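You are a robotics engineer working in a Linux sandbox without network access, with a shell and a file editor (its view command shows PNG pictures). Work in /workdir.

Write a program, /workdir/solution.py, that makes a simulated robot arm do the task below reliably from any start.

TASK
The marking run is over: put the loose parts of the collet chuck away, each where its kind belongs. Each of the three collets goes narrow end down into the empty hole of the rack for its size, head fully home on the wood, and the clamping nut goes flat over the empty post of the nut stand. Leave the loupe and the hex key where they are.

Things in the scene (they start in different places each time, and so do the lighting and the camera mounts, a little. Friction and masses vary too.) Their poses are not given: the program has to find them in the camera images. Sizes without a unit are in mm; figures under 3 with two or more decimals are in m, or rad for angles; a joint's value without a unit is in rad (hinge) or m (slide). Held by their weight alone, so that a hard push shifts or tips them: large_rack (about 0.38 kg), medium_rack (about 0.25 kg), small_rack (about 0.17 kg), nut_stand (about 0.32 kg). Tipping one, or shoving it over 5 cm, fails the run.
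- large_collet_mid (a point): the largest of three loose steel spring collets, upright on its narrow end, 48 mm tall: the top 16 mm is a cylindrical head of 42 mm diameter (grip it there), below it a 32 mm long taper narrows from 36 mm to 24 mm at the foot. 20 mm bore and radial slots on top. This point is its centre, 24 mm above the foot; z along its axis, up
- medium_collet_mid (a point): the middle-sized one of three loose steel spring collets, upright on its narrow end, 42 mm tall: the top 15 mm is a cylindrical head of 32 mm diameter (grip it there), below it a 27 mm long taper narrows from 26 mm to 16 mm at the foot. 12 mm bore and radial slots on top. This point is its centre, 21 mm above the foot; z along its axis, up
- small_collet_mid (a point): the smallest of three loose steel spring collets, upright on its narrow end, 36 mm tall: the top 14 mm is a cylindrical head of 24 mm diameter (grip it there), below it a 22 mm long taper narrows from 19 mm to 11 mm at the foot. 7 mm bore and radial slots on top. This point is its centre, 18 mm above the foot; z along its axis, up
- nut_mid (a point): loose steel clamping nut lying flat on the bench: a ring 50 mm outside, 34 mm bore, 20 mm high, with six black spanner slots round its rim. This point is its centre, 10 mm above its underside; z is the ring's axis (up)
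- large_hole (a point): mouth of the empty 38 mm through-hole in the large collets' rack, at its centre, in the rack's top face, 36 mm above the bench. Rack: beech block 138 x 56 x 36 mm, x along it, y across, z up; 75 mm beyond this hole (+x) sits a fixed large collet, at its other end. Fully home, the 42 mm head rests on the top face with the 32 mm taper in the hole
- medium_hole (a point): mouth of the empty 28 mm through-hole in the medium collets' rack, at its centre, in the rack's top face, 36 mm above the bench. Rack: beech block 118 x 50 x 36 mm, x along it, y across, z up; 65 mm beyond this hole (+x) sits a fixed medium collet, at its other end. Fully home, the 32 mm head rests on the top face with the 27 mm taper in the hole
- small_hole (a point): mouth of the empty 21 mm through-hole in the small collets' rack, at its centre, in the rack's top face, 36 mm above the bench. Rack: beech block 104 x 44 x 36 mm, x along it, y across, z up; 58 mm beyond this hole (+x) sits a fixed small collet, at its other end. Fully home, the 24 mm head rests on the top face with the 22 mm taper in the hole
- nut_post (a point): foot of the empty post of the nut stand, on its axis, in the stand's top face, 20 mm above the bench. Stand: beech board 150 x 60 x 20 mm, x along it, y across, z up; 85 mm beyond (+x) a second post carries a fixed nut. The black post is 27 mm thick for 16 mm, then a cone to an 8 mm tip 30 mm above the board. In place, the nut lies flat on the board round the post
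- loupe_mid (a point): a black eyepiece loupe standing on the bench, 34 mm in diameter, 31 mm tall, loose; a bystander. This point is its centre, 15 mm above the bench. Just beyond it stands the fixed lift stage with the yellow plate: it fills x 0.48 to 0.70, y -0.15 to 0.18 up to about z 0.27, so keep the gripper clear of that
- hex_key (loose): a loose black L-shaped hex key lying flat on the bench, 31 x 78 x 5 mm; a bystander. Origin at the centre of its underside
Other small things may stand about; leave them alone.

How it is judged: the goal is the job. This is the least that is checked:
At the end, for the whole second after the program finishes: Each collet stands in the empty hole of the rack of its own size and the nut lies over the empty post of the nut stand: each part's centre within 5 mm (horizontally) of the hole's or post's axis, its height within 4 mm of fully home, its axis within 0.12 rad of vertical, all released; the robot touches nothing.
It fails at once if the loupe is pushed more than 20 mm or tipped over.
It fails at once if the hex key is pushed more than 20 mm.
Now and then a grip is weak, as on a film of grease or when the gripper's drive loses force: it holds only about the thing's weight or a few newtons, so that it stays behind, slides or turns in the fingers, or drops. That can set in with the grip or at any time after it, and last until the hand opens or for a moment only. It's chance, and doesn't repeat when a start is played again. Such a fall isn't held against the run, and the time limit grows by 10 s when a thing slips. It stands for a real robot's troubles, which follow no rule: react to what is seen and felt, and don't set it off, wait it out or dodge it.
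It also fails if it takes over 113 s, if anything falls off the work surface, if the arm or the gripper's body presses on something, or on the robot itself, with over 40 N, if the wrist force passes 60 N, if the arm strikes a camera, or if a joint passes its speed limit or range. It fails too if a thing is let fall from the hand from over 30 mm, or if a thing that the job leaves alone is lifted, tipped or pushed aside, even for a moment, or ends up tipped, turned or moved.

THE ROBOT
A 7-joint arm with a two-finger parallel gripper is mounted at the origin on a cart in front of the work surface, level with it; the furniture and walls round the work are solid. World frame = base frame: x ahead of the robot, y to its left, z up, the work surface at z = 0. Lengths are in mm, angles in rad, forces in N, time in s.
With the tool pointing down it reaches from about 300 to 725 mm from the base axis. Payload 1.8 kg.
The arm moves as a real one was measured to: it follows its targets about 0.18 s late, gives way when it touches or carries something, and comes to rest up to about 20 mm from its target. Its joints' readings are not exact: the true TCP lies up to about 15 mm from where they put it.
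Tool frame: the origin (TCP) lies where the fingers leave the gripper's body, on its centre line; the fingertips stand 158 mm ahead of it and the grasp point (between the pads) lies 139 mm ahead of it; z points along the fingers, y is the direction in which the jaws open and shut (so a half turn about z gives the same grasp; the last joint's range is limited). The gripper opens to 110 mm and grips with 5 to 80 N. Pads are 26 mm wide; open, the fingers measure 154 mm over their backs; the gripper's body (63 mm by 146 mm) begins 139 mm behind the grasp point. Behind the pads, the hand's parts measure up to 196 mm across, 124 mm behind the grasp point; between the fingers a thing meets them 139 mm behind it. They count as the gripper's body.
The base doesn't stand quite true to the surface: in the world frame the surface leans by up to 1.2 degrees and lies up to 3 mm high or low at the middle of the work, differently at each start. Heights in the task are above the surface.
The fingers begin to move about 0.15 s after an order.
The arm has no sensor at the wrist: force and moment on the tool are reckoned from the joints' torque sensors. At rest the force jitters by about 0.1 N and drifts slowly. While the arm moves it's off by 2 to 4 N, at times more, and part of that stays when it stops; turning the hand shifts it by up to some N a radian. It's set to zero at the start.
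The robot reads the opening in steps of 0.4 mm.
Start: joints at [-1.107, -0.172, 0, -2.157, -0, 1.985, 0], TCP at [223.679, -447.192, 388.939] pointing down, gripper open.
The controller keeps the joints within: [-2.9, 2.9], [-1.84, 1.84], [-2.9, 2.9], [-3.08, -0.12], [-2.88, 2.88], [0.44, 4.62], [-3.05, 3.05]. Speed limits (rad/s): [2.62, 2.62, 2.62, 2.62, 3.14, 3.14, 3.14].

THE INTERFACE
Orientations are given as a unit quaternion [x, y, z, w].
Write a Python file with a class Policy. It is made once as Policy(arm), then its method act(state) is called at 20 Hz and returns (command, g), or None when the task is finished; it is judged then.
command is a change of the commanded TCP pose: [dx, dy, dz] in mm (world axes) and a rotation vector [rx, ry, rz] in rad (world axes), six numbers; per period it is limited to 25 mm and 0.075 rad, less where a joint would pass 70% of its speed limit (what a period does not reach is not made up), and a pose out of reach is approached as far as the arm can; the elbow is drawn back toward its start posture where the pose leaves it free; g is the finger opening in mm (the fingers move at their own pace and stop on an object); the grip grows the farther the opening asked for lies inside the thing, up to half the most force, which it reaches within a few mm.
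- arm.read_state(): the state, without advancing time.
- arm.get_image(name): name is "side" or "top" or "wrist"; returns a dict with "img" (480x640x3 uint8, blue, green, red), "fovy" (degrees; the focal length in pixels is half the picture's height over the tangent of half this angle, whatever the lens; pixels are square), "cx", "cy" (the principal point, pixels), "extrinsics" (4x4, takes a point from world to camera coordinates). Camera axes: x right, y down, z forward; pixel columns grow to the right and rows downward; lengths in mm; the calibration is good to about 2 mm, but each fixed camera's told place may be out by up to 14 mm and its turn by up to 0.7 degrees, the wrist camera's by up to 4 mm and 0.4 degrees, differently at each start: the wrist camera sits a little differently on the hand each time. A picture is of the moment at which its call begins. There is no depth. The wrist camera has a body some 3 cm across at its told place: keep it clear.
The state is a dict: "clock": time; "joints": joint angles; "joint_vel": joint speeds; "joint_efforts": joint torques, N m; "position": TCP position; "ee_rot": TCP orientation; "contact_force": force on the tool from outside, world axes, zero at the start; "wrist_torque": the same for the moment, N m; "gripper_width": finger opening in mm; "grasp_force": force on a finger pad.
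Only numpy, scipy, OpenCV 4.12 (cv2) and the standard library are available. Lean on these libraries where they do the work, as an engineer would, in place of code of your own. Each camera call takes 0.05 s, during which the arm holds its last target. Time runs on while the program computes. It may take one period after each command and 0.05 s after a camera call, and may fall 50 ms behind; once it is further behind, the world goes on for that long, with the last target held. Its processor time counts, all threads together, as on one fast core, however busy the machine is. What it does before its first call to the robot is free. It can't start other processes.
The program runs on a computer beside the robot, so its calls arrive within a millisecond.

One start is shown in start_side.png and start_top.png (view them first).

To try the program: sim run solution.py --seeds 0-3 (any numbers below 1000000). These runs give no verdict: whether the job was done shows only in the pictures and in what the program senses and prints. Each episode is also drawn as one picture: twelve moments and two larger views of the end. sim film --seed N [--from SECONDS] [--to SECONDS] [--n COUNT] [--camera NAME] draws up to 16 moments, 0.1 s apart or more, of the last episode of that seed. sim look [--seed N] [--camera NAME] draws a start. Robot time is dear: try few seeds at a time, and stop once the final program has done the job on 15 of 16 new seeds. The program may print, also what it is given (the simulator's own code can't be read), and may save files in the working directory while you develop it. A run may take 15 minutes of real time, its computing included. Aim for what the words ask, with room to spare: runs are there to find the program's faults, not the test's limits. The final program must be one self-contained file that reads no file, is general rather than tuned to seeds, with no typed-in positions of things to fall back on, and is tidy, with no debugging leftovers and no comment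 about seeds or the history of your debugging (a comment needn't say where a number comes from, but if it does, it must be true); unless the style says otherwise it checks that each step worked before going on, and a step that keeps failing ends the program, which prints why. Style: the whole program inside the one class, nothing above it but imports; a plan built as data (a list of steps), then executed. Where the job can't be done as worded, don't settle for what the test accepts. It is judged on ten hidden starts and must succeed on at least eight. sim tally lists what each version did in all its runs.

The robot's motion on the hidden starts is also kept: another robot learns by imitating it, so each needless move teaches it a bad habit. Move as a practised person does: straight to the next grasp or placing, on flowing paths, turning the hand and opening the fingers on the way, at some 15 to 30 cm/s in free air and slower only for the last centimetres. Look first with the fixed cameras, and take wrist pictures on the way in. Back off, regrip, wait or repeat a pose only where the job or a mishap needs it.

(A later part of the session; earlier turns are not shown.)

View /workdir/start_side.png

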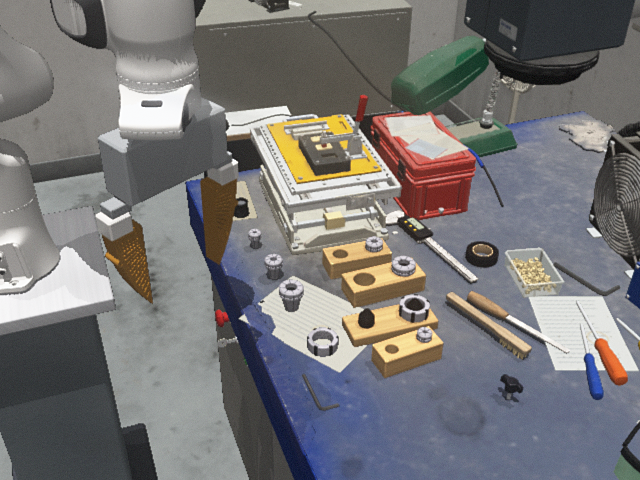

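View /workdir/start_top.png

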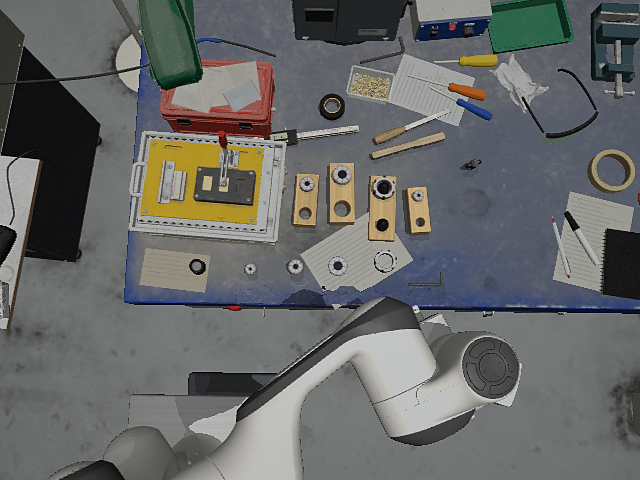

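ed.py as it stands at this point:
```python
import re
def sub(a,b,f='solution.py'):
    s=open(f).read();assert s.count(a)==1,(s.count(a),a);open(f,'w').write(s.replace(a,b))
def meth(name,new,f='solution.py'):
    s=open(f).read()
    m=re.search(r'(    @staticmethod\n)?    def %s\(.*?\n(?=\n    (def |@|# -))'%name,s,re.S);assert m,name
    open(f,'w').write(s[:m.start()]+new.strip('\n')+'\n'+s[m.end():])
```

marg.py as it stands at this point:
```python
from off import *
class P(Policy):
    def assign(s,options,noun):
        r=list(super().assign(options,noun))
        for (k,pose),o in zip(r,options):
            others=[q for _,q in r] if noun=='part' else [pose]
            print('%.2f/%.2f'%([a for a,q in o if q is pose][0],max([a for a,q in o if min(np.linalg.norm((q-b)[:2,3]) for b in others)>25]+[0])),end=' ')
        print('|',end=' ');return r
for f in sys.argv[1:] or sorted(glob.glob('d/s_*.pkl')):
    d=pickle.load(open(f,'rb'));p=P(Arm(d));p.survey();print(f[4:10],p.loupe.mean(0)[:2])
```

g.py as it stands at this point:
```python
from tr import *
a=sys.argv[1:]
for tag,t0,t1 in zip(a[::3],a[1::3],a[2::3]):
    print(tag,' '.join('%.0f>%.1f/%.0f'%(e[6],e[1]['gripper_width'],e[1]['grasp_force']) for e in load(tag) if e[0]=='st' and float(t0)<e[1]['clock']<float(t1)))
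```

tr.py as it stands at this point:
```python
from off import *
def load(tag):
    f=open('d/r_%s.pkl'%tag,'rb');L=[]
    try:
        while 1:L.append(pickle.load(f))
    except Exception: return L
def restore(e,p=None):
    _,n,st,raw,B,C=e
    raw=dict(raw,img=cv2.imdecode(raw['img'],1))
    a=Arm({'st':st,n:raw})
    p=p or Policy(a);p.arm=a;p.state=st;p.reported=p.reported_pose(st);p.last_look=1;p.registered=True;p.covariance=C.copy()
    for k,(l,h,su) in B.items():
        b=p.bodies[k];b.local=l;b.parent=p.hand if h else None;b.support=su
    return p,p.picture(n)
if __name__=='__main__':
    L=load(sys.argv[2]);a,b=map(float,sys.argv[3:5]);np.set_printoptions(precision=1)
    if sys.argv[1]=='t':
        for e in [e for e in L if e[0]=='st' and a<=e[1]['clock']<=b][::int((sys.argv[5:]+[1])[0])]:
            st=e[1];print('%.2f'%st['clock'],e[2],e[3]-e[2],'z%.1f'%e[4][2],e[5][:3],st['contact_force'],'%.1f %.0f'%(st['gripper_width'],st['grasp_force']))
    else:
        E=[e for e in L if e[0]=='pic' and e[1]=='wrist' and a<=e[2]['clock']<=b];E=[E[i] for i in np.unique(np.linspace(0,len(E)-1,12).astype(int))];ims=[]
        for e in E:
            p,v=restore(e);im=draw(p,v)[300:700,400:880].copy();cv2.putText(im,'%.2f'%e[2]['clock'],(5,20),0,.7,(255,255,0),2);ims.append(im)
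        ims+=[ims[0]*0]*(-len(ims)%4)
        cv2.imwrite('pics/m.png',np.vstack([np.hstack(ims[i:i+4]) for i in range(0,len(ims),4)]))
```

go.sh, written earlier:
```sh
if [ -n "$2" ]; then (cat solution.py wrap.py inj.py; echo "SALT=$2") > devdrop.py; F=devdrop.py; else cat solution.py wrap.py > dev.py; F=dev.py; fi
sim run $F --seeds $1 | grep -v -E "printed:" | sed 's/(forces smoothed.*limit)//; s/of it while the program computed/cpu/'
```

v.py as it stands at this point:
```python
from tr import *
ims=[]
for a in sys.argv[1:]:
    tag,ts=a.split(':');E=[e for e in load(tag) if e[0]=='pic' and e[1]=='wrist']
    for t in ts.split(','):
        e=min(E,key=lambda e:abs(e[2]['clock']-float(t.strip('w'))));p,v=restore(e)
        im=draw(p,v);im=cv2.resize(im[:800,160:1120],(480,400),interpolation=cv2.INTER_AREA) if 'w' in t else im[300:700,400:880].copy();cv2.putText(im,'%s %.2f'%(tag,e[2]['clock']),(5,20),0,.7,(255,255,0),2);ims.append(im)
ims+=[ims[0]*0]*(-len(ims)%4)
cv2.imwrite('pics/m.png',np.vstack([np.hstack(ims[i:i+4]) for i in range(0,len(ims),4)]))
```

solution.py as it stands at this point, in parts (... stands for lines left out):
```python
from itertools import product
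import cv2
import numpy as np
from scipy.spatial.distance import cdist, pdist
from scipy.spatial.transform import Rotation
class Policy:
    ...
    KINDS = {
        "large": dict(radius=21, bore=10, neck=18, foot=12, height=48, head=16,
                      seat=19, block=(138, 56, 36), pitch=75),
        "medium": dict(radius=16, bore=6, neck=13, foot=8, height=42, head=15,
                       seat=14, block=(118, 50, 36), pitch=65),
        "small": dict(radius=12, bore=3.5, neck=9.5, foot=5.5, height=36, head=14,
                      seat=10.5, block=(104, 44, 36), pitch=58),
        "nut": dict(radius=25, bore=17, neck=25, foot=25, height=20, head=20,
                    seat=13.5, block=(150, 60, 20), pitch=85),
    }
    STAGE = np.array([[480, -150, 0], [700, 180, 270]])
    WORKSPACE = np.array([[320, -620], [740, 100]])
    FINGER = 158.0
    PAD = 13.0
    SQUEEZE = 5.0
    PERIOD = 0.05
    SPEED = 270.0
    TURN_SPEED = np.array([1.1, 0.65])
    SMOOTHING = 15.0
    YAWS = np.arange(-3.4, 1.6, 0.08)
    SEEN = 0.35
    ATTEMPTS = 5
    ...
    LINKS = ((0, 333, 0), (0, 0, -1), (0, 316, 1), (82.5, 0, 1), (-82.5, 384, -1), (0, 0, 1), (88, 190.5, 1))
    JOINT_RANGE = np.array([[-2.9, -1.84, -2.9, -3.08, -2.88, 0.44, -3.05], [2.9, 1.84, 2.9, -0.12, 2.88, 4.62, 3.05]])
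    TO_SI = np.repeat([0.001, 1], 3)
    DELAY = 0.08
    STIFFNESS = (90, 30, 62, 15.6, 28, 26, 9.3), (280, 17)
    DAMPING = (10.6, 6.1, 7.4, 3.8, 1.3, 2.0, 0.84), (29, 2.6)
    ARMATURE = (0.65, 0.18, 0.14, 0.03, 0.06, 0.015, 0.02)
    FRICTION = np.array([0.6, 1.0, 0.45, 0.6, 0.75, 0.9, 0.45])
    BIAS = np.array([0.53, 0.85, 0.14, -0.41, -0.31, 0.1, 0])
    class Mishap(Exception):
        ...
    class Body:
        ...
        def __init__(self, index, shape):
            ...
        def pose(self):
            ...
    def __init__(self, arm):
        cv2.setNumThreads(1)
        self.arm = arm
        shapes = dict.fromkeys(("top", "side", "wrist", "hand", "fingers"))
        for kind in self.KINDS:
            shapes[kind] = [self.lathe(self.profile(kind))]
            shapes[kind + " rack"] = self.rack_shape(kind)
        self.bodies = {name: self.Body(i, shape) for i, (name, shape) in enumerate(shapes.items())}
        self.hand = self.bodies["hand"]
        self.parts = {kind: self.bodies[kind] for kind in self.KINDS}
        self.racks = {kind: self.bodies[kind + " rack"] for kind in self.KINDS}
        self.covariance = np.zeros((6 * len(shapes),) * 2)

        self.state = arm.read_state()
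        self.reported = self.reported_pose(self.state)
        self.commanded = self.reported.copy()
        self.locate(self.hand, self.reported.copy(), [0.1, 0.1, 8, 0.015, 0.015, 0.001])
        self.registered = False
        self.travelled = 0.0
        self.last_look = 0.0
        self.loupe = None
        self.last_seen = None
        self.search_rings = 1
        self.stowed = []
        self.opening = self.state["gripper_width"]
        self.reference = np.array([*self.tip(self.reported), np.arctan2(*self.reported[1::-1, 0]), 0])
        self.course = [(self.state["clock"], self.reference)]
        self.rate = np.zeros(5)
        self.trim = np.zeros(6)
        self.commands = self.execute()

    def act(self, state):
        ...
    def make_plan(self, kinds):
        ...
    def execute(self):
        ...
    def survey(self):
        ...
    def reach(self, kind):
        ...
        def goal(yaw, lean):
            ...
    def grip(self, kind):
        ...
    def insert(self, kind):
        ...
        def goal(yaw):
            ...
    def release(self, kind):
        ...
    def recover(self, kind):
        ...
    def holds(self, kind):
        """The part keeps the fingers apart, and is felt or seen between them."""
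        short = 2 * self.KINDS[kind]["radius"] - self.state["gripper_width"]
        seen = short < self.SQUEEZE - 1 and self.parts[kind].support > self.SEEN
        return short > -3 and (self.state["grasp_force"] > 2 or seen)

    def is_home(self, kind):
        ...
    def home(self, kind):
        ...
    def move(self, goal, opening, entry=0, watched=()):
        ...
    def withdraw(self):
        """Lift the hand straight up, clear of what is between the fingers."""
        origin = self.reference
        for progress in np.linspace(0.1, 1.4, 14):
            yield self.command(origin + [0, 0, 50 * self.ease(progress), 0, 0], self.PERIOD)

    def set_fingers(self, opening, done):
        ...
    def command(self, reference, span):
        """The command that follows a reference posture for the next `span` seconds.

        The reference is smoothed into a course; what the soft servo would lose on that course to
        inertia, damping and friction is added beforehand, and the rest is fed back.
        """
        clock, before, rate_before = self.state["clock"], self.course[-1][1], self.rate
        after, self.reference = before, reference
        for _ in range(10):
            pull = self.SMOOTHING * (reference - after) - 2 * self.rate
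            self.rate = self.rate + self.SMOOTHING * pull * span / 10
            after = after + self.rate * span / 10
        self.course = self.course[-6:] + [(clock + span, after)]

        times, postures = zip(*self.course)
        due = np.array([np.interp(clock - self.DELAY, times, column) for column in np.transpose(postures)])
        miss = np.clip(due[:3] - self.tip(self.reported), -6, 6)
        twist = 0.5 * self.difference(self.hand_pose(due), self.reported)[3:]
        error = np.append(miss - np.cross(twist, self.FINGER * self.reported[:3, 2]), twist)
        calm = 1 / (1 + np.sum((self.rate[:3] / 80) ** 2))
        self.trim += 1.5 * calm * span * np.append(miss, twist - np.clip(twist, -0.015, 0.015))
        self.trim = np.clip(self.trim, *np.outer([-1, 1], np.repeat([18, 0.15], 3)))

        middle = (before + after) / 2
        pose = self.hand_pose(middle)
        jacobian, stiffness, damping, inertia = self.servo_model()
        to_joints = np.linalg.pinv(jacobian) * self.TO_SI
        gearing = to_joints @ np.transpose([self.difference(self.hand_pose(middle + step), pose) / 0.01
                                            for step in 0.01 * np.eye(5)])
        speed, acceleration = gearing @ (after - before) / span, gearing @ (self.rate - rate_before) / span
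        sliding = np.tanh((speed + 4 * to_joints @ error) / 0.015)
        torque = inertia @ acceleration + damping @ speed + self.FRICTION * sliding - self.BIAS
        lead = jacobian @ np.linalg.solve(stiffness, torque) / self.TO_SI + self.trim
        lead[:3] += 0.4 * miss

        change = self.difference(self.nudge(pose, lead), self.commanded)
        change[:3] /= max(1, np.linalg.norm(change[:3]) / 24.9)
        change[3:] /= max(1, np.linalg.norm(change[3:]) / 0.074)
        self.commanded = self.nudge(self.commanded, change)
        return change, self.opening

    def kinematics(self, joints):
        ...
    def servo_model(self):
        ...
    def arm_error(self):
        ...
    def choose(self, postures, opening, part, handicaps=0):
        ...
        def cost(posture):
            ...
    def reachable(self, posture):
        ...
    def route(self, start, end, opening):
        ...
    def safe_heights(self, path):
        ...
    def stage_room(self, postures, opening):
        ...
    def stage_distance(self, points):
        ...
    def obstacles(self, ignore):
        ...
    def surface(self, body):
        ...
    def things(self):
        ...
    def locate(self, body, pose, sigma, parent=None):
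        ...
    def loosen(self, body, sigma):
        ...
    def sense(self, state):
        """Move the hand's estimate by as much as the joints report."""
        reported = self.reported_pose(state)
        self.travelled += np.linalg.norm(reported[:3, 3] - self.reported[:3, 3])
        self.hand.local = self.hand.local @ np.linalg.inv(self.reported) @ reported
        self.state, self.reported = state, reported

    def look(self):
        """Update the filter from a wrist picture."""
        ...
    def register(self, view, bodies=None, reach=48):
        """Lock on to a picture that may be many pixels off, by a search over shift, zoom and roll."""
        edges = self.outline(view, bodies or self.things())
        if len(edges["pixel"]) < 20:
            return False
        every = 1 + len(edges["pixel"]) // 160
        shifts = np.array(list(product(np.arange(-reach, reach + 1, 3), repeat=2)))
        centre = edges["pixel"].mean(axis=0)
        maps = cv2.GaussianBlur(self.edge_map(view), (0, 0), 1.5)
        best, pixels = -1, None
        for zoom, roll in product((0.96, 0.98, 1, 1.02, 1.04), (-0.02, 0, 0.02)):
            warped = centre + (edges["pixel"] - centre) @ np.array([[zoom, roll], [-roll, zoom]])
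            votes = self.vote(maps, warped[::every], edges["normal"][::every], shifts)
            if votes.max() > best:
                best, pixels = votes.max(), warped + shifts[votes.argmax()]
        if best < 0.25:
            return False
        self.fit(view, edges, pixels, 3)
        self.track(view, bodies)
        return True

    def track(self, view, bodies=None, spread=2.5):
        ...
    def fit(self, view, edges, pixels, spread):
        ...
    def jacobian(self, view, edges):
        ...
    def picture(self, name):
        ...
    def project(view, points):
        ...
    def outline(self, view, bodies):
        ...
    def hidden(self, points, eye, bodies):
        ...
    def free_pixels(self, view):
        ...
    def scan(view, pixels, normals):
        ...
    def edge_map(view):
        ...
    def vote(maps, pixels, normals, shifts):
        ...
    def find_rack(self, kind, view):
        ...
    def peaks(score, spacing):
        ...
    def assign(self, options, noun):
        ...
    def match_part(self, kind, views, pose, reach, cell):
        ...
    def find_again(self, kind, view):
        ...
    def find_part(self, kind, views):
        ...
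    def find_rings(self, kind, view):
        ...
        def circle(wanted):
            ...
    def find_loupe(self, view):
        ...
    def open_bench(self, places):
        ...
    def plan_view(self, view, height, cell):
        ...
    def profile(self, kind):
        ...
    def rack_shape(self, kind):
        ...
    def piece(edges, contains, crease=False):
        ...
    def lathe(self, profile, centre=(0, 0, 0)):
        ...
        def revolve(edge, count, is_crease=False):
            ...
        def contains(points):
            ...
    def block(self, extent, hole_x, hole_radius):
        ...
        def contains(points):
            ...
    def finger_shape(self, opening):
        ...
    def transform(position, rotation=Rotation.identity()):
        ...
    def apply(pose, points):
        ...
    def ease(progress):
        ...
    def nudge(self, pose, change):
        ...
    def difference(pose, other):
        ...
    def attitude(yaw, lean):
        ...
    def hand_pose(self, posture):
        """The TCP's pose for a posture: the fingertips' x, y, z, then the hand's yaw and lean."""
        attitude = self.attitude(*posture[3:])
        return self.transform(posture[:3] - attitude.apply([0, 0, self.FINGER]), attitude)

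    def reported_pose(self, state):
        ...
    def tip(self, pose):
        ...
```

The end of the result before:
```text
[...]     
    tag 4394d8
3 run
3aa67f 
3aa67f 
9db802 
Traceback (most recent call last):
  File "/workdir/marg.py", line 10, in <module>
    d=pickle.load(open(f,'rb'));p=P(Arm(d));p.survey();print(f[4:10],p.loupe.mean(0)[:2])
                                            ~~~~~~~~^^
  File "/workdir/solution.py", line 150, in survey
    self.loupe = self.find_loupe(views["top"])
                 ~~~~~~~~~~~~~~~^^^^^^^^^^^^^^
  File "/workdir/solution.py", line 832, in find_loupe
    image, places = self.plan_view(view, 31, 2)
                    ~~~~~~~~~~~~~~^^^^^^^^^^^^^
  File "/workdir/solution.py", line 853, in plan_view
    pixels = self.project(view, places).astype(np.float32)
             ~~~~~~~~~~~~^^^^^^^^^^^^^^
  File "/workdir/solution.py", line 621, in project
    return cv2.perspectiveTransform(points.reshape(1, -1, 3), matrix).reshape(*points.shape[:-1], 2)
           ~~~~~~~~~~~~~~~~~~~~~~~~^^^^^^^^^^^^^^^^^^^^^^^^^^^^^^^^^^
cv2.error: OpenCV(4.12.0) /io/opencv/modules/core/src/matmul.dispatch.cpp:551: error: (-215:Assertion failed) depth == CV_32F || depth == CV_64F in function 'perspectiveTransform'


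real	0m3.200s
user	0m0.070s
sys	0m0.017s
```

```bash
cd /workdir; export OPENBLAS_NUM_THREADS=1; python3 -c "
from ed import *
sub('[740, 100]])','[740, 100]], float)')"; python3 marg.py > /tmp/o && cut -c42- /tmp/o && { bash go.sh 13-15 | grep -v drawn;python3 g.py 3aa67f 7.6 9 3aa67f 2.9 4 9db802 3 4.5; }
```

```text
 0.56/0.20 0.69/0.00 0.44/0.00 0.56/0.25 | 024674 [448.  24.]
 0.47/0.23 0.62/0.24 0.42/0.14 0.60/0.27 | 2c486a [438.  54.]
 0.62/0.22 0.45/0.22 0.37/0.00 0.60/0.27 | 2fdd98 [448.  32.]
 0.53/0.23 0.47/0.24 0.60/0.00 0.55/0.25 | 3538ac [430.  44.]
 0.44/0.25 0.74/0.16 0.41/0.16 0.55/0.25 | 36ffc8 [444.  52.]
 0.66/0.23 0.39/0.26 0.63/0.16 0.47/0.26 | 3aa67f [452.  28.]
 0.76/0.18 0.68/0.19 0.39/0.08 0.47/0.27 | 4394d8 [430.  24.]
 0.65/0.25 0.74/0.21 0.37/0.15 0.49/0.24 | 46d753 [440.  44.]
 0.49/0.23 0.73/0.26 0.37/0.00 0.59/0.26 | 752991 [440.  72.]
 0.51/0.24 0.48/0.20 0.65/0.00 0.57/0.29 | 7c1eff [426.  34.]
 0.71/0.20 0.45/0.23 0.37/0.00 0.55/0.23 | 84a2f0 [440.  64.]
 0.50/0.20 0.44/0.00 0.72/0.00 0.62/0.22 | 86e274 [434.  24.]
 0.50/0.23 0.66/0.25 0.58/0.14 0.48/0.28 | 9db802 [420.  68.]
 0.61/0.27 0.51/0.28 0.54/0.12 0.45/0.33 | 9f5544 [422.  26.]
 0.75/0.22 0.58/0.18 0.46/0.14 0.44/0.27 | a7ffdc [428.  48.]
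 0.45/0.26 0.41/0.00 0.67/0.00 0.62/0.26 | b0f4e8 [440.  36.]
 0.62/0.18 0.54/0.14 0.63/0.07 0.40/0.27 | be4cfc [432.  26.]
 0.50/0.24 0.47/0.23 0.52/0.14 0.55/0.24 | dc3f11 [432.  58.]
 0.56/0.24 0.50/0.00 0.58/0.00 0.51/0.26 | f19bf8 [438.  36.]
 0.74/0.23 0.62/0.19 0.39/0.20 0.38/0.24 | f26c62 [412.  54.]
seed 13: ran (23.21 s, 0.36 s cpu)
  peaks : {'wrist_N': 4.88, 'joint_speed': 0.45}
    tag 3aa67f
      5.5 nut    [-1.5  1.  -0.1] w-3.5 g40 -> [-0.7  0.2 -0.6] sup 0.74 0.78
     10.2 medium [-0.7 -0.5  1.6] w-4.8 g16 -> [ 0.1 -0.1  0.2] sup 0.85 0.94
     14.4 large  [-0.5  0.   1.5] w-4.6 g18 -> [ 0.4 -0.   0.4] sup 0.90 0.92
     21.2 small  [0.3 0.5 1. ] w-4.7 g17 -> [ 0.1 -0.3  0.4] sup 0.88 0.92
    Put away: nut, medium, large, small.
seed 14: ran (24.47 s, 0.47 s cpu)
  peaks : {'wrist_N': 4.29, 'joint_speed': 0.46}
    tag 9db802
      5.8 large  [-0.4 -1.  -0.2] w-3.4 g40 -> [-0.5 -1.   0.4] sup 0.90 0.91
     10.8 nut    [-0.7  0.2  0.7] w-3.9 g40 -> [-0.5  0.2 -1.4] sup 0.82 0.76
     15.9 small  [-0.6  0.4  0.6] w-4.0 g40 -> [-0.6 -1.   0.1] sup 0.86 0.88
     22.5 medium [-0.  -0.2  0.5] w-3.6 g40 -> [-0.2  0.1  1.8] sup 0.93 1.00
    Put away: large, nut, small, medium.
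seed 15: ran (24.47 s, 0.53 s cpu)
  peaks : {'wrist_N': 4.26, 'joint_speed': 0.47}
    tag 4394d8
      5.7 nut    [-0.9 -0.5 -0.6] w-3.5 g40 -> [-0.3 -0.2 -0.4] sup 0.79 0.72
     10.7 small  [-0.5  1.1 -0.1] w-4.0 g40 -> [ 0.4 -0.6  0.5] sup 0.96 0.89
     15.9 large  [-0.6 -0.5  1.3] w-3.4 g40 -> [-0.5 -1.4  1.6] sup 0.96 0.98
     22.5 medium [ 0.3 -0.4  0.5] w-3.6 g40 -> [ 0.1 -1.1  1.3] sup 0.97 0.97
    Put away: nut, small, large, medium.
3 run
3aa67f 36>48.0/0 30>48.0/0 27>48.0/0 27>44.2/0 27>38.9/0 27>33.3/0 27>29.5/14 27>28.4/40 27>28.4/40 27>28.0/16 27>28.7/10 27>29.1/7 27>27.6/14 27>27.6/15 27>27.2/15 27>27.2/15 27>27.2/15 27>27.2/15 27>27.2/15 27>27.2/15 27>27.2/15 27>27.2/15 27>27.2/15 27>27.2/15 27>27.2/15
3aa67f 45>62.4/0 45>57.1/0 45>51.4/0 45>47.2/14 45>46.5/40 45>46.5/40 45>46.5/40 45>46.5/40 45>46.5/40 45>46.5/40 45>46.5/40 45>46.5/40 45>46.5/40 45>46.5/40 45>46.5/40 45>46.5/40 45>46.5/40 45>46.5/40 45>46.5/40
9db802 46>57.8/0 40>57.8/0 37>57.8/0 37>54.4/0 37>49.1/0 37>43.5/1 37>39.3/16 37>38.6/40 37>38.6/40 37>38.6/40 37>38.6/40 37>38.6/40 37>38.6/40 37>38.6/40 37>38.6/40 37>38.6/40 37>38.6/40 37>38.6/40 37>38.6/40 37>38.6/40 37>38.6/40 37>38.6/40 37>38.6/40 37>38.6/40 37>38.6/40 37>38.6/40 37>38.6/40
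```

```bash
cd /workdir; export OPENBLAS_NUM_THREADS=1; cat > e9.py <<'E'
from ed import *
sub("SQUEEZE = 5.0","SQUEEZE = 6.0")
sub('''(self.state["grasp_force"] > 2 or seen)''','''(seen or self.state["clock"] - self.last_felt < 0.13)''')
sub('''        self.state, self.reported = state, reported
''','''        self.state, self.reported = state, reported
        if state["grasp_force"] > 2:
            self.last_felt = state["clock"]
''')
sub("        self.loupe = None\n","        self.last_felt = 0.0\n        self.loupe = None\n")
sub('''"""Move the hand's estimate by''','''"""Take in a new state, and move the hand's estimate by''')
E
python3 e9.py; cat > sp.py <<'E'
from tr import *
S=[e for e in load(sys.argv[1]) if e[0]=='st'];t=np.array([e[1]['clock'] for e in S]);P=np.array([e[3] for e in S]);v=np.linalg.norm(np.diff(P,axis=0),axis=1)/np.diff(t)
im=np.full((700,1900,3),255,np.uint8)
def pl(t,y,c):cv2.polylines(im,[np.c_[t*75,690-y*2].astype(np.int32)],False,c,1,16)
for y in(0,100,200,300):pl(np.array([0,30]),np.array([y,y]),(200,200,200))
pl(t[1:],v,(0,0,255));pl(t,P[:,2],(255,0,0));pl(t,np.array([e[1]['gripper_width'] for e in S]),(0,150,0));pl(t,np.array([e[1]['joints'][6]*100 for e in S]),(0,0,0))
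cv2.imwrite('pics/m.png',im)
E
python3 sp.py 4394d8; sed -n 1,345p solution.py
```

View /workdir/pics/m.png

```text
from itertools import product

import cv2
import numpy as np
from scipy.spatial.distance import cdist, pdist
from scipy.spatial.transform import Rotation


class Policy:
    """Puts three collets into their racks and the clamping nut over its post.

    One Kalman filter holds the poses of the parts, the racks, the cameras and the hand in the
    bench frame (z = 0 on the true surface); it is fed by fitting the things' known edges to the
    pictures. The steps of the plan are generators that yield one command per period.
    Units: mm, rad, s, N.
    """

    # Radii and heights of each part; radius of its hole or post, size and pitch of its rack.
    KINDS = {
        "large": dict(radius=21, bore=10, neck=18, foot=12, height=48, head=16,
                      seat=19, block=(138, 56, 36), pitch=75),
        "medium": dict(radius=16, bore=6, neck=13, foot=8, height=42, head=15,
                       seat=14, block=(118, 50, 36), pitch=65),
        "small": dict(radius=12, bore=3.5, neck=9.5, foot=5.5, height=36, head=14,
                      seat=10.5, block=(104, 44, 36), pitch=58),
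        "nut": dict(radius=25, bore=17, neck=25, foot=25, height=20, head=20,
                    seat=13.5, block=(150, 60, 20), pitch=85),
    }
    STAGE = np.array([[480, -150, 0], [700, 180, 270]])
    WORKSPACE = np.array([[320, -620], [740, 100]], float)
    FINGER = 158.0
    PAD = 13.0
    SQUEEZE = 6.0
    PERIOD = 0.05
    SPEED = 270.0
    TURN_SPEED = np.array([1.1, 0.65])
    SMOOTHING = 15.0
    YAWS = np.arange(-3.4, 1.6, 0.08)
    SEEN = 0.35
    ATTEMPTS = 5

    # The arm: modified Denavit-Hartenberg table (a, d, sine of the twist), and a model of its
    # servo in SI units, fitted to its measured motion.
    LINKS = ((0, 333, 0), (0, 0, -1), (0, 316, 1), (82.5, 0, 1), (-82.5, 384, -1), (0, 0, 1), (88, 190.5, 1))
    JOINT_RANGE = np.array([[-2.9, -1.84, -2.9, -3.08, -2.88, 0.44, -3.05], [2.9, 1.84, 2.9, -0.12, 2.88, 4.62, 3.05]])
    TO_SI = np.repeat([0.001, 1], 3)
    DELAY = 0.08
    STIFFNESS = (90, 30, 62, 15.6, 28, 26, 9.3), (280, 17)
    DAMPING = (10.6, 6.1, 7.4, 3.8, 1.3, 2.0, 0.84), (29, 2.6)
    ARMATURE = (0.65, 0.18, 0.14, 0.03, 0.06, 0.015, 0.02)
    FRICTION = np.array([0.6, 1.0, 0.45, 0.6, 0.75, 0.9, 0.45])
    BIAS = np.array([0.53, 0.85, 0.14, -0.41, -0.31, 0.1, 0])

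    class Mishap(Exception):
        """A step did not have the result it should."""

    class Body:
        """A rigid thing whose pose in its parent's frame is six entries of the filter state."""

        def __init__(self, index, shape):
            self.slot = slice(6 * index, 6 * index + 6)
            self.shape = shape
            self.parent = None
            self.local = None
            self.support = 0.0

        @property
        def pose(self):
            return self.parent.pose @ self.local if self.parent else self.local

    def __init__(self, arm):
        cv2.setNumThreads(1)
        self.arm = arm
        shapes = dict.fromkeys(("top", "side", "wrist", "hand", "fingers"))
        for kind in self.KINDS:
            shapes[kind] = [self.lathe(self.profile(kind))]
            shapes[kind + " rack"] = self.rack_shape(kind)
        self.bodies = {name: self.Body(i, shape) for i, (name, shape) in enumerate(shapes.items())}
        self.hand = self.bodies["hand"]
        self.parts = {kind: self.bodies[kind] for kind in self.KINDS}
        self.racks = {kind: self.bodies[kind + " rack"] for kind in self.KINDS}
        self.covariance = np.zeros((6 * len(shapes),) * 2)

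        self.state = arm.read_state()
        self.reported = self.reported_pose(self.state)
        self.commanded = self.reported.copy()
        self.locate(self.hand, self.reported.copy(), [0.1, 0.1, 8, 0.015, 0.015, 0.001])
        self.registered = False
        self.travelled = 0.0
        self.last_look = 0.0
        self.last_felt = 0.0
        self.loupe = None
        self.last_seen = None
        self.search_rings = 1
        self.stowed = []
        self.opening = self.state["gripper_width"]
        self.reference = np.array([*self.tip(self.reported), np.arctan2(*self.reported[1::-1, 0]), 0])
        self.course = [(self.state["clock"], self.reference)]
        self.rate = np.zeros(5)
        self.trim = np.zeros(6)
        self.commands = self.execute()

    def act(self, state):
        self.sense(state)
        return next(self.commands, None)

    # ------------------------------------------------------------------ plan

    def make_plan(self, kinds):
        """The (step, kind) pairs that put these parts away; one that is in the hand is not picked."""
        pick, place = (self.reach, self.grip), (self.insert, self.release)
        return [(step, kind) for kind in kinds if kind not in self.stowed
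                for step in (place if self.parts[kind].parent else pick + place)]

    def execute(self):
        try:
            self.survey()
        except self.Mishap as mishap:
            print(f"Not starting: {mishap}.")
            return
        order = sorted(self.KINDS, key=lambda kind: np.linalg.norm((self.parts[kind].pose - self.hand.pose)[:2, 3]))
        plan, failures = self.make_plan(order), dict.fromkeys(order, 0)
        while plan:
            step, kind = plan.pop(0)
            try:
                yield from step(kind)
                plan = plan or self.make_plan(order)
            except self.Mishap as mishap:
                failures[kind] += 1
                retry = failures[kind] < self.ATTEMPTS
                print(f"{'Trying again' if retry else 'Giving up'} ({kind}): {mishap}.")
                plan = [(self.recover, kind)] if retry else []
        yield from self.withdraw()
        print(f"Put away: {', '.join(self.stowed) or 'nothing'}.")

    # ------------------------------------------------------------------ steps

    def survey(self):
        """Find everything with the fixed cameras, and calibrate the wrist camera on the fingers."""
        views = {name: self.picture(name) for name in ("top", "side", "wrist")}
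        for name in ("top", "side"):
            self.locate(self.bodies[name], views[name]["told"], [8, 8, 8, 0.007, 0.007, 0.007])
        for kind, pose in self.assign([self.find_rack(kind, views["top"]) for kind in self.KINDS], "rack"):
            self.locate(self.racks[kind], pose, [20, 20, 0, 0, 0, 0.05])
        self.track(views["top"], spread=3)
        self.track(views["top"])
        fixed = [views["top"], views["side"]] if self.register(views["side"]) else [views["top"]]
        for kind, pose in self.assign([self.find_part(kind, fixed) for kind in self.KINDS], "part"):
            self.locate(self.parts[kind], pose, [20, 20, 0, 0, 0, 0])
        self.track(views["top"])
        self.loupe = self.find_loupe(views["top"])

        fingers = self.bodies["fingers"]
        fingers.shape = self.finger_shape(self.state["gripper_width"])
        self.locate(fingers, np.eye(4), np.zeros(6), self.hand)
        self.locate(self.bodies["wrist"], np.linalg.inv(self.reported) @ views["wrist"]["told"],
                    [2.5, 2.5, 2.5, 0.004, 0.004, 0.004], self.hand)
        if not self.register(views["wrist"], [fingers], reach=15):
            raise self.Mishap("the wrist camera does not see the fingers")
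        self.sense(self.arm.read_state())

    def reach(self, kind):
        """Bring the open fingers round the part's head.

        Over a collet that lies on its side the hand leans towards the head, so that leaning
        the other way will stand it up.
        """
        size, part = self.KINDS[kind], self.parts[kind]
        axis = part.pose[:3, 2]
        tilt = np.arccos(np.clip(axis[2], -1, 1))
        heading = np.arctan2(axis[1], axis[0])
        upright = tilt < 0.25
        opening = 2 * size["radius"] + (16 if upright else 10)
        if upright:
            options = {(yaw, 0): 0 for yaw in self.YAWS}
        else:
            options = {(heading + skew + flips * np.pi, (-1) ** flips * share * tilt): 3 * abs(skew) + 3 * abs(share - 0.5)
                       for flips, skew, share in product((-2, -1, 0, 1), (-0.3, 0, 0.3), (0.3, 0.5, 0.65))}

        def goal(yaw, lean):
            if upright:
                return np.append(self.apply(part.pose, [0, 0, max(size["height"] - size["head"] + 3.5, 5)]), [yaw, 0])
            tip = (self.apply(part.pose, [0, 0, size["height"] - size["head"] / 2])
                   + self.attitude(yaw, lean).apply([0, 0, 6]))
            tip[2] = max(tip[2], self.surface(part)[:, 2].min() + self.PAD * abs(np.sin(lean)) + 2.5)
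            rolled = np.angle(complex(*part.pose[:2, 2]) / np.exp(1j * heading))
            return np.append(tip, [yaw + rolled, lean])

        yaw, lean = self.choose([goal(*option) for option in options], opening, part, list(options.values()))
        entry = self.surface(part)[:, 2].max() - goal(yaw, lean)[2] + self.PAD * abs(np.sin(lean)) + 5
        yield from self.move(lambda: goal(yaw, lean), opening, entry, [part])
        miss = np.abs(goal(yaw, lean)[:3] - self.tip(self.hand.pose))
        if part.support < self.SEEN or (miss > [6, 6, 4 if upright else 7]).any():
            raise self.Mishap("the fingers did not get round the part")

    def grip(self, kind):
        size, part = self.KINDS[kind], self.parts[kind]
        yield from self.set_fingers(2 * size["radius"] - self.SQUEEZE, lambda: self.state["grasp_force"] > 8)
        held = np.linalg.inv(self.hand.pose) @ part.pose
        head = np.array([0, 0, size["height"] - size["head"] / 2])
        squared = Rotation.from_euler("y", np.arctan2(held[0, 2], held[2, 2]))
        self.locate(part, self.transform(self.apply(held, head) * [1, 0, 1] - squared.apply(head), squared),
                    [1.5, 1, 0.4, 0, 0.01 + 0.1 * abs(held[0, 2]), 0], self.hand)
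        if not self.holds(kind):
            raise self.Mishap("the fingers closed without the part")

    def insert(self, kind):
        """Carry the part to its seat, upright, and lower it until it is home."""
        size, part = self.KINDS[kind], self.parts[kind]
        crown = np.array([0, 0, size["height"]])
        lean = -np.arctan2(part.local[0, 2], -part.local[2, 2])
        lean *= abs(lean) > 0.1
        lowest = size["block"][2] + self.PAD * abs(np.sin(lean)) + 1

        def goal(yaw):
            held = self.apply(part.local, crown) - [0, 0, self.FINGER]
            x, y, z = self.home(kind) + crown - self.attitude(yaw, lean).apply(held)
            return np.array([x, y, max(z, lowest), yaw, lean])

        yaw, _ = self.choose([goal(yaw) for yaw in self.YAWS], 2 * size["radius"] + 12, part)
        entry = 6 + (30 if kind == "nut" else size["height"] - size["head"])
        for command in self.move(lambda: goal(yaw), self.opening, entry, [part, self.racks[kind]]):
            yield command
            if not self.holds(kind):
                raise self.Mishap("the part slipped out of the fingers")
        if self.tip(self.hand.pose)[2] - goal(yaw)[2] > 10:
            raise self.Mishap("the part does not go home")

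    def release(self, kind):
        opening = 2 * self.KINDS[kind]["radius"] + 12
        yield from self.set_fingers(opening, lambda: self.state["gripper_width"] > opening - 6)
        self.locate(self.parts[kind], self.transform(self.home(kind)), [2, 2, 2, 0, 0, 0])
        self.loosen(self.racks[kind], [1, 1, 0, 0, 0, 0.01])
        self.look()
        if not self.is_home(kind):
            raise self.Mishap("the part is not seen in its seat")
        self.stowed.append(kind)

    def recover(self, kind):
        """Back off; unless the part is still in the hand, look down on the spot and find it again.

        A search that fails is repeated from higher up, over more of the bench.
        """
        part, rack = self.parts[kind], self.racks[kind]
        if part.parent and self.holds(kind):
            yield from self.withdraw()
            self.loosen(part, [3, 0, 3, 0, 0.2, 0])
            self.loosen(rack, [4, 4, 0, 0, 0, 0.05])
            self.register(self.look(), [rack], reach=21)
            return
        if part.local is None:
            self.search_rings = 2
        else:
            spot = self.course[0][1] + self.arm_error() if part.parent else part.pose[:, 3]
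            self.last_seen, self.search_rings = np.append(spot[:2], 0), 1
            part.local = part.parent = None
        above = self.last_seen + [0, 0, 50 + 80 * self.search_rings]
        posture = np.append(above, self.choose([np.append(above, [yaw, 0]) for yaw in self.YAWS], 80, part))
        self.opening = 2 * self.KINDS[kind]["radius"] + 16
        yield from self.move(lambda: posture, 80)
        view = self.look()
        for body in self.things():
            if body.support < 0.6:
                self.loosen(body, [4, 4, 0, 0, 0, 0.05])
                self.register(view, [body], reach=15)
        self.find_again(kind, view)
        self.look()
        if part.support < 0.55:
            part.local = None
            raise self.Mishap("the part is not seen at rest in a pose that can be gripped")
        if self.is_home(kind):
            self.stowed.append(kind)

    def holds(self, kind):
        """The part keeps the fingers apart, and is felt or seen between them."""
        short = 2 * self.KINDS[kind]["radius"] - self.state["gripper_width"]
        seen = short < self.SQUEEZE - 1 and self.parts[kind].support > self.SEEN
        return short > -3 and (seen or self.state["clock"] - self.last_felt < 0.13)

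    def is_home(self, kind):
        error = self.parts[kind].pose[:3, 3] - self.home(kind)
        return self.parts[kind].support > self.SEEN and np.linalg.norm(error[:2]) < 4.5 and abs(error[2]) < 3.5

    def home(self, kind):
        """Where the centre of the part's underside belongs."""
        size = self.KINDS[kind]
        level = size["block"][2] + size["head"] - size["height"]
        return self.apply(self.racks[kind].pose, [-size["pitch"] / 2, 0, level])

    # ------------------------------------------------------------------ motion

    def move(self, goal, opening, entry=0, watched=()):
        """Take the hand up, over and down to the posture goal() in one arc, looking on the way.

        It enters the last `entry` mm only when it is lined up and sees the watched bodies,
        and stops on arrival or on contact.
        """
        start, origin = self.state["clock"], self.reference
        target = goal() - self.arm_error()
        bend, path = self.route(origin + self.arm_error(), goal(), opening)
        covered = np.append(0, np.cumsum(np.linalg.norm(np.diff(path[:, :2], axis=0), axis=1)))
        duration = max(1.875 * covered[-1] / self.SPEED, 0.075 * np.sqrt(covered[-1]),
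                       1.875 * np.linalg.norm((target - origin)[3:] / self.TURN_SPEED), 0.2)
        floor = np.maximum(self.safe_heights(path), (covered > 3) * (path[-1, 2] + entry - 6)) - self.arm_error()[2]
        rise = max(floor.max() + 14, target[2] + entry, origin[2]) - origin[2]
        rise_time = 0.1 + 0.055 * np.sqrt(rise)
        ticks = np.linspace(0, 1, len(path))
        passing = duration * np.interp(ticks, self.ease(ticks), ticks)
        cleared = rise_time * np.interp(floor + 6 - origin[2], rise * self.ease(ticks), ticks)
        delay = (cleared - passing)[covered > 3].max(initial=0)

        descent, unloaded, settled = 0.0, None, 0.0
        while True:
            elapsed = self.state["clock"] - start
            looking = (elapsed - delay > duration * (0 if self.registered else 0.55)
                       and self.state["clock"] - self.last_look > 0.22)
            span = self.PERIOD * (1 + looking)
            overtime = elapsed + span - delay - duration
            share = self.ease(1 + overtime / duration)
            gap, force = goal()[:3] - self.tip(self.hand.pose), self.state["contact_force"][2]
            aside = np.linalg.norm(gap[:2])
            if overtime > (2 if unloaded is None else 5):
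                raise self.Mishap("the hand cannot line up on what it sees")
            if unloaded is None:
                in_sight = all(body.support > self.SEEN for body in watched)
                if share > 0.99 and -gap[2] < entry + 30 and aside < 4 and in_sight:
                    unloaded = force
            elif abs(gap[2]) < 1.5 or force - unloaded > (3.5 if gap[2] > -3 else 7) or settled > 0.6:
                self.reference[2] = max(self.reference[2], self.tip(self.reported)[2] - 1)
                return
            if np.linalg.norm(self.state["contact_force"]) > 28:
                self.reference[:3] = self.tip(self.reported)
                raise self.Mishap("the hand ran into something")
            if share > 0.15 and elapsed > 0.7 * rise_time:
                self.opening = opening

            target += 0.6 * (goal() - self.arm_error() - target)
            level = target[2]
            if unloaded is None:
                level = np.interp((1 - share) * covered[-1], [3, 20],
                                  [target[2] + entry, floor[ticks >= share - 0.1].max() + 14])
            height = origin[2] + rise - descent
            pace = np.interp(height - target[2] - entry, [5, 80], [55, 170])
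            if unloaded is not None:
                pace *= np.interp(aside, [3, 5], [1, 0])
```

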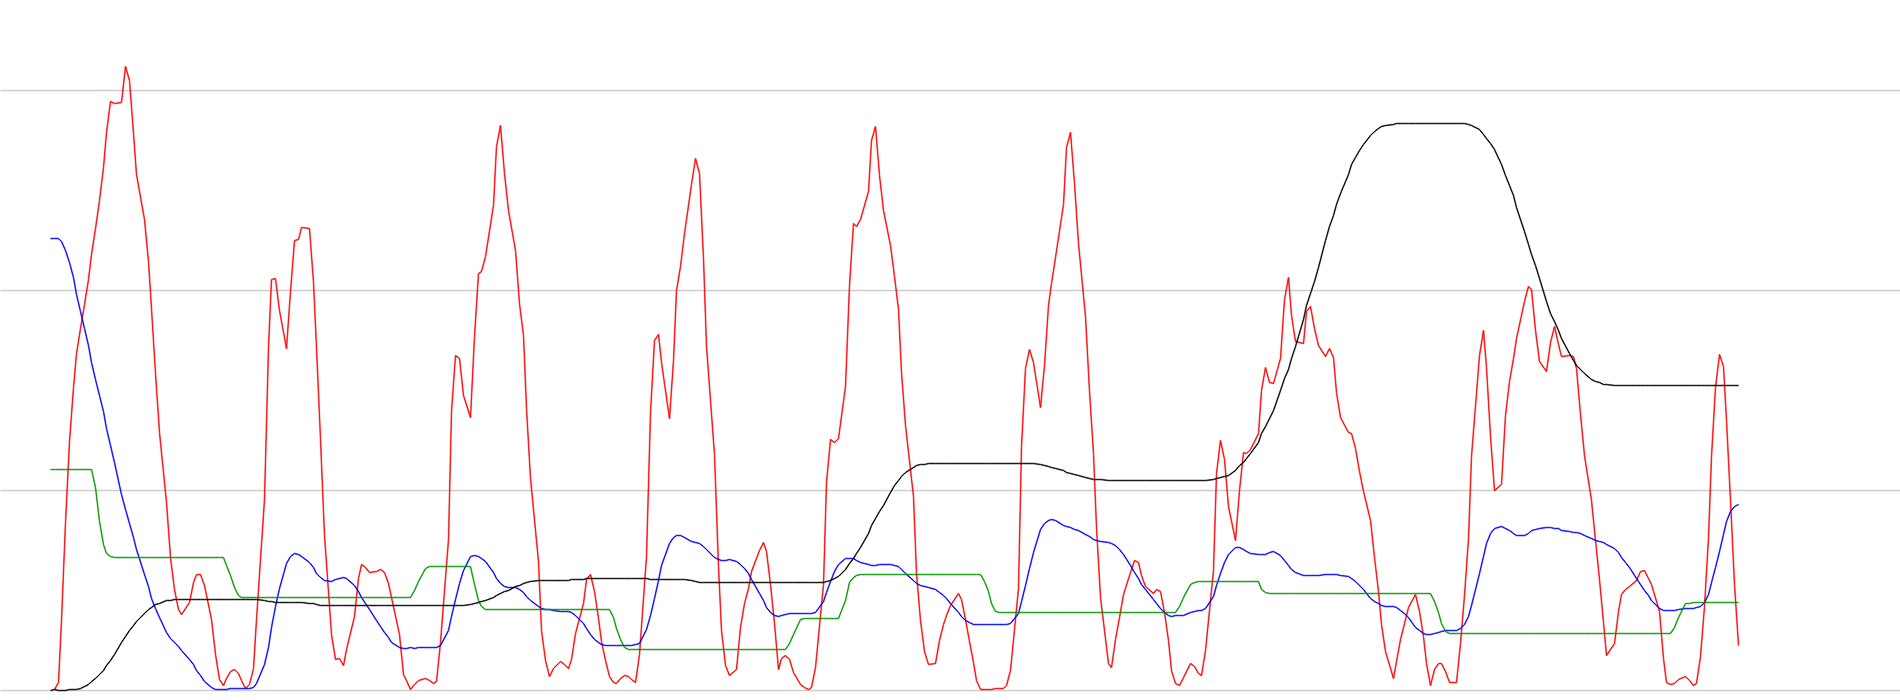

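```bash
cd /workdir; export OPENBLAS_NUM_THREADS=1; cat > e10.py <<'E'
from ed import *
sub('''            aside = np.linalg.norm(gap[:2])
''','''            foreseen = (goal() - self.arm_error() - self.reference)[:2] + self.miss[:2]
            aside = min(np.linalg.norm(gap[:2]), np.linalg.norm(foreseen))
''')
sub("        miss = np.clip(due","        miss = self.miss = np.clip(due")
sub("        self.trim = np.zeros(6)\n","        self.miss = np.zeros(3)\n        self.trim = np.zeros(6)\n")
sub("share > 0.99 and","share > 0.98 and")
sub('''[3, 20],
                                  [target[2] + entry, floor[ticks >= share - 0.1].max() + 14])
''','''[1, 20],
                                  [target[2] + entry, floor[ticks >= share - 0.1].max() + 14])
                level += 0 if self.registered else 25
''')
sub("np.linspace(0.1, 1.4, 14)","np.linspace(0.1, 1.5, 15)")
sub('len(edges["pixel"]) < 20','len(edges["pixel"]) < 40')
sub('''            options = {(heading + skew + flips * np.pi, (-1) ** flips * share * tilt): 3 * abs(skew) + 3 * abs(share - 0.5)
''','''            options = {(heading + skew + flips * np.pi, (-1) ** flips * share * tilt):
                       3 * abs(skew) + 3 * abs(share - 0.5)
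''')
s=open('solution.py').read()
a=s.index('    STAGE = ');b=s.index('\n    # The arm:')
s=s[:a]+'''    STAGE = np.array([[480, -150, 0], [700, 180, 270]])  # the fixed lift stage's box
    WORKSPACE = np.array([[320, -620], [740, 100]], float)  # the part of the bench that is searched
    FINGER = 158.0  # from the TCP to the fingertips
    PAD = 13.0  # half a pad's width
    SQUEEZE = 6.0  # how far inside a part the fingers are sent
    PERIOD = 0.05
    SPEED = 270.0
    TURN_SPEED = np.array([1.1, 0.65])  # yaw, lean
    SMOOTHING = 15.0  # bandwidth of the filter on the reference
    YAWS = np.arange(-3.4, 1.6, 0.08)
    SEEN = 0.35  # support from which a thing counts as seen
    ATTEMPTS = 5  # per part
'''+s[b:]
open('solution.py','w').write(s)
sub('''is six entries of the filter state."""''','''is six entries of the filter state.

        Its support is the share of its edges that were found in the latest picture.
        """''')
sub("    Units: mm, rad, s, N.","    A posture is the fingertips' x, y, z with the hand's yaw and lean. Units: mm, rad, s, N.")
sub("The TCP's pose for a posture: the fingertips' x, y, z, then the hand's yaw and lean.","The TCP's pose for a posture.")
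E
python3 e10.py; awk 'length>120{print FNR": "length}' solution.py; python3 marg.py d/s_024674.pkl && { bash go.sh 12-15 1; bash go.sh 19 1; } | grep -v drawn
```

```text
0.80/0.53 0.78/0.61 0.75/0.40 0.79/0.71 | 0.56/0.20 0.69/0.00 0.44/0.00 0.56/0.25 | 024674 [448.  24.]
seed 12: ran (18.55 s, 1.05 s cpu)
  peaks : {'wrist_N': 8.56, 'joint_speed': 0.46}
    tag 86e274
      5.2 large  [ 0.1 -0.1  1.1] w-3.4 g40 -> [-0.9 -1.4  1. ] sup 0.92 0.89
      9.3 medium [-0.3 -0.3 -0.2] w-4.0 g40 -> [-0.4 -0.8  0.6] sup 0.93 0.92
     12.0 DROP small [ 464.2 -264.2   66.3]
     12.5 insert  small  inhand [ -0.9   0.1 -10.4] home [-18.   92.   50.3] sup 0.22 w 18.9 g 0 F [-1.1  2.2  0.5] q7 1.12 tilt 0.03
    Trying again (small): the part slipped out of the fingers.
     14.2 recover small  inhand [ 60.6 -33.9 112.2] home  sup 0.82 w 80.1 g 0 F [-2.   1.1  1.9] q7 1.20 tilt 1.30
     16.4 reach   small  inhand [18.7 -3.9  3.1] home  sup 0.73 w 34.0 g 5 F [-4.9 -0.2  8.6] q7 0.57 tilt 1.29
    Trying again (small): the fingers did not get round the part.
    Trying again (small): there is no room for the hand.
    Trying again (small): there is no room for the hand.
    Giving up (small): there is no room for the hand.
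    Put away: large, medium.
seed 13: ran (39.97 s, 1.67 s cpu)
  peaks : {'wrist_N': 4.0, 'joint_speed': 0.59}
    tag 3aa67f
      5.3 nut    [-0.9 -1.1 -1.3] w-3.5 g40 -> [-0.1 -0.6 -1. ] sup 0.77 0.73
      9.6 medium [-0.5  0.3  0. ] w-3.6 g40 -> [ 0.1 -0.7  0.4] sup 0.82 0.89
     12.1 DROP large [ 474.2 -202.4   52. ]
     12.4 insert  large  inhand [ -1.4   0.1 -12. ] home [-21.9   3.   45. ] sup 0.24 w 38.9 g 0 F [1.2 2.7 0.1] q7 1.11 tilt 0.01
    Trying again (large): the part slipped out of the fingers.
     14.2 recover large  inhand [ -1.5  37.3 105.5] home  sup 0.66 w 80.1 g 0 F [1.9 2.5 1.6] q7 1.07 tilt 1.31
     17.9 reach   large  inhand [  6.2  -2.1 -11.6] home  sup 0.84 w 52.2 g 0 F [2.3 3.5 1.7] q7 0.79 tilt 1.29
     18.2 grip    large  inhand [  4.3  -0.  -12.9] home  sup 0.84 w 38.9 g 37 F [2.7 2.4 0.5] q7 0.76 tilt 1.29
     25.9 insert  large  inhand [  3.9  -0.1 -14.2] home [1.7 2.8 7.9] sup 0.78 w 38.6 g 40 F [ 3.7 -2.8 -3.1] q7 -2.05 tilt 0.06
     26.2 large  [-0.1  0.4  7.8] w-3.4 g40 -> [-0.7 -0.4 -0.1] sup 0.94 0.95
     26.2 reach   small  inhand [ -43.3 -178.4  -17.7] home  sup 0.13 w 52.9 g 0 F [ 3.2 -2.9 -1.5] q7 -2.05 tilt 0.00
    Trying again (small): there is no room for the hand.
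     29.2 recover small  inhand [-3.6  0.5 95. ] home  sup 0.82 w 80.1 g 0 F [ 4.3 -3.6  0.2] q7 -0.40 tilt 0.01
     34.5 reach   small  inhand [ -1.9  -1.3 -10.2] home  sup 0.88 w 40.1 g 0 F [4.8 2.6 0. ] q7 2.81 tilt 0.02
     34.8 grip    small  inhand [ -1.6   0.  -10.7] home  sup 0.88 w 20.8 g 21 F [ 5.2  3.5 -0.5] q7 2.82 tilt 0.02
     37.6 insert  small  inhand [ -1.6  -0.  -10.8] home [1.1 1.4 1.1] sup 0.82 w 20.0 g 40 F [6.4 3.4 0.1] q7 2.48 tilt 0.03
     37.9 small  [0.8 0.3 1.1] w-4.0 g40 -> [1.  0.2 0.2] sup 0.86 0.88
    Put away: nut, medium, large, small.
seed 14: ran (27.95 s, 1.2 s cpu)
  peaks : {'wrist_N': 7.22, 'joint_speed': 0.44}
    tag 9db802
      3.8 DROP large [ 452.9 -372.7   47.4]
      4.2 insert  large  inhand [ -1.3   0.  -13.1] home [-38.  -24.8  44.9] sup 0.27 w 38.9 g 0 F [ 1.1  0.8 -1.2] q7 0.61 tilt 0.01
    Trying again (large): the part slipped out of the fingers.
      6.0 recover large  inhand [-10.  -41.6  82.5] home  sup 0.93 w 80.1 g 0 F [ 1.1 -1.1 -1.9] q7 0.50 tilt 0.01
      7.8 reach   large  inhand [ -0.1  -0.9 -12.1] home  sup 0.87 w 57.8 g 0 F [-0.5  1.  -1.7] q7 1.36 tilt 0.01
      8.1 grip    large  inhand [ -0.3   0.  -12.5] home  sup 0.87 w 38.9 g 27 F [ 0.2  1.1 -1.7] q7 1.36 tilt 0.03
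      9.8 insert  large  inhand [  0.6   0.2 -11.8] home [-1.   0.8  3.1] sup 0.85 w 36.7 g 22 F [-4.8  2.2  7.8] q7 1.45 tilt 0.04
     10.1 large  [-0.1 -0.9  3. ] w-5.3 g22 -> [ 0.9 -0.5  0.4] sup 0.90 0.89
     14.8 nut    [-0.7 -1.1  1.3] w-5.0 g36 -> [-0.9 -0.8  0.2] sup 0.79 0.91
     19.6 small  [ 0.1 -0.1 -0.2] w-5.5 g26 -> [-0.3 -0.8 -0.1] sup 0.82 0.93
     25.9 medium [ 0.3 -0.3  1.7] w-2.9 g7 -> [ 0.4 -0.1  1.6] sup 0.97 0.97
    Put away: large, nut, small, medium.
seed 15: ran (27.78 s, 3.03 s cpu)
  peaks : {'wrist_N': 4.28, 'joint_speed': 0.47}
    tag 4394d8
      5.4 nut    [-1.3 -0.2  1.2] w-3.5 g40 -> [-1.2 -0.5 -1.3] sup 0.76 0.72
     10.5 small  [ 0.3 -0.7  0.4] w-4.0 g40 -> [ 0.6 -0.2  0.6] sup 0.88 0.92
     15.3 large  [-0.9 -0.7 -0.2] w-3.4 g40 -> [-1.1 -1.2  1.3] sup 0.89 0.98
     19.2 DROP medium [ 431.9 -111.1   38.1]
     19.6 insert  medium inhand [ -0.4   0.  -12.1] home [-139.5   59.1   40.5] sup 0.70 w 26.8 g 0 F [-1.6 -2.7  0.7] q7 2.47 tilt 0.03
    Trying again (medium): the part slipped out of the fingers.
     21.2 recover medium inhand [-45.1 -37.9 107.4] home  sup 0.75 w 80.1 g 0 F [-1.8 -5.6  1. ] q7 2.69 tilt 1.30
     21.2 reach   medium inhand [-45.1 -37.9 107.4] home  sup 0.75 w 80.1 g 0 F [-1.8 -5.6  1. ] q7 2.69 tilt 1.30
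    Trying again (medium): there is no room for the hand.
    Trying again (medium): the part is not seen at rest in a pose that can be gripped.
     24.1 recover medium inhand [-46.3 -21.4 188. ] home  sup 0.73 w 80.1 g 0 F [-0.7 -4.4 -0.1] q7 2.74 tilt 1.32
     24.1 reach   medium inhand [-46.3 -21.4 188. ] home  sup 0.73 w 80.1 g 0 F [-0.7 -4.4 -0.1] q7 2.74 tilt 1.32
    Trying again (medium): there is no room for the hand.
    Giving up (medium): the part is not seen at rest in a pose that can be gripped.
    Put away: nut, small, large.
4 run
seed 19: ran (30.47 s, 2.02 s cpu)
  peaks : {'wrist_N': 4.0, 'joint_speed': 0.48}
    tag f19bf8
      4.2 DROP large [ 488.9 -316.4   59.7]
      4.7 insert  large  inhand [  0.5  -0.  -12.4] home [-16.8 -24.1  52.6] sup 0.06 w 37.0 g 0 F [ 2.3  1.4 -1.3] q7 0.99 tilt 0.01
    Trying again (large): the part slipped out of the fingers.
      6.5 recover large  inhand [-26.2 -18.9  84. ] home  sup 0.88 w 80.1 g 0 F [-0.1 -0.1 -2.2] q7 0.90 tilt 0.01
      7.7 reach   large  inhand [  0.4   0.1 -11. ] home  sup 0.94 w 57.8 g 0 F [ 1.1 -0.  -1.6] q7 1.28 tilt 0.02
      8.1 grip    large  inhand [ -0.6   0.  -12. ] home  sup 0.94 w 38.9 g 31 F [ 0.2  0.2 -2.8] q7 1.28 tilt 0.03
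      8.6 insert  large  inhand [  0.7   0.2 -11.7] home [-27.5 -40.   31.9] sup 0.79 w 35.9 g 0 F [ 2.1  0.5 -0.3] q7 1.29 tilt 0.03
    Trying again (large): the part slipped out of the fingers.
      9.9 recover large  inhand [ 1.5 -2.4 85.4] home  sup 0.78 w 80.1 g 0 F [ 1.   1.9 -1.2] q7 1.27 tilt 0.00
     11.2 reach   large  inhand [  0.4   0.1 -12. ] home  sup 0.91 w 57.8 g 0 F [ 0.7  0.1 -1.6] q7 1.27 tilt 0.02
     11.5 grip    large  inhand [  0.4   0.  -12.8] home  sup 0.91 w 38.6 g 16 F [ 1.3  0.5 -0.9] q7 1.27 tilt 0.03
     13.2 insert  large  inhand [  0.3   0.2 -13.1] home [-1.   0.6  0.7] sup 0.84 w 36.7 g 35 F [ 2.3  1.  -2.9] q7 1.37 tilt 0.04
     13.5 large  [-0.1 -0.9  0.7] w-5.3 g35 -> [-0.3 -0.9  0.8] sup 0.89 0.92
     17.6 medium [-1.1  0.1  0.8] w-5.5 g21 -> [-0.7 -0.   0.4] sup 0.95 0.94
     22.1 nut    [0.1 0.5 0.2] w-5.0 g35 -> [ 0.2 -0.1 -0.9] sup 0.87 0.74
     28.4 small  [0.2 0.  0.7] w-5.5 g26 -> [-0.3  0.1  1. ] sup 0.94 0.97
    Put away: large, medium, nut, small.
1 run
```

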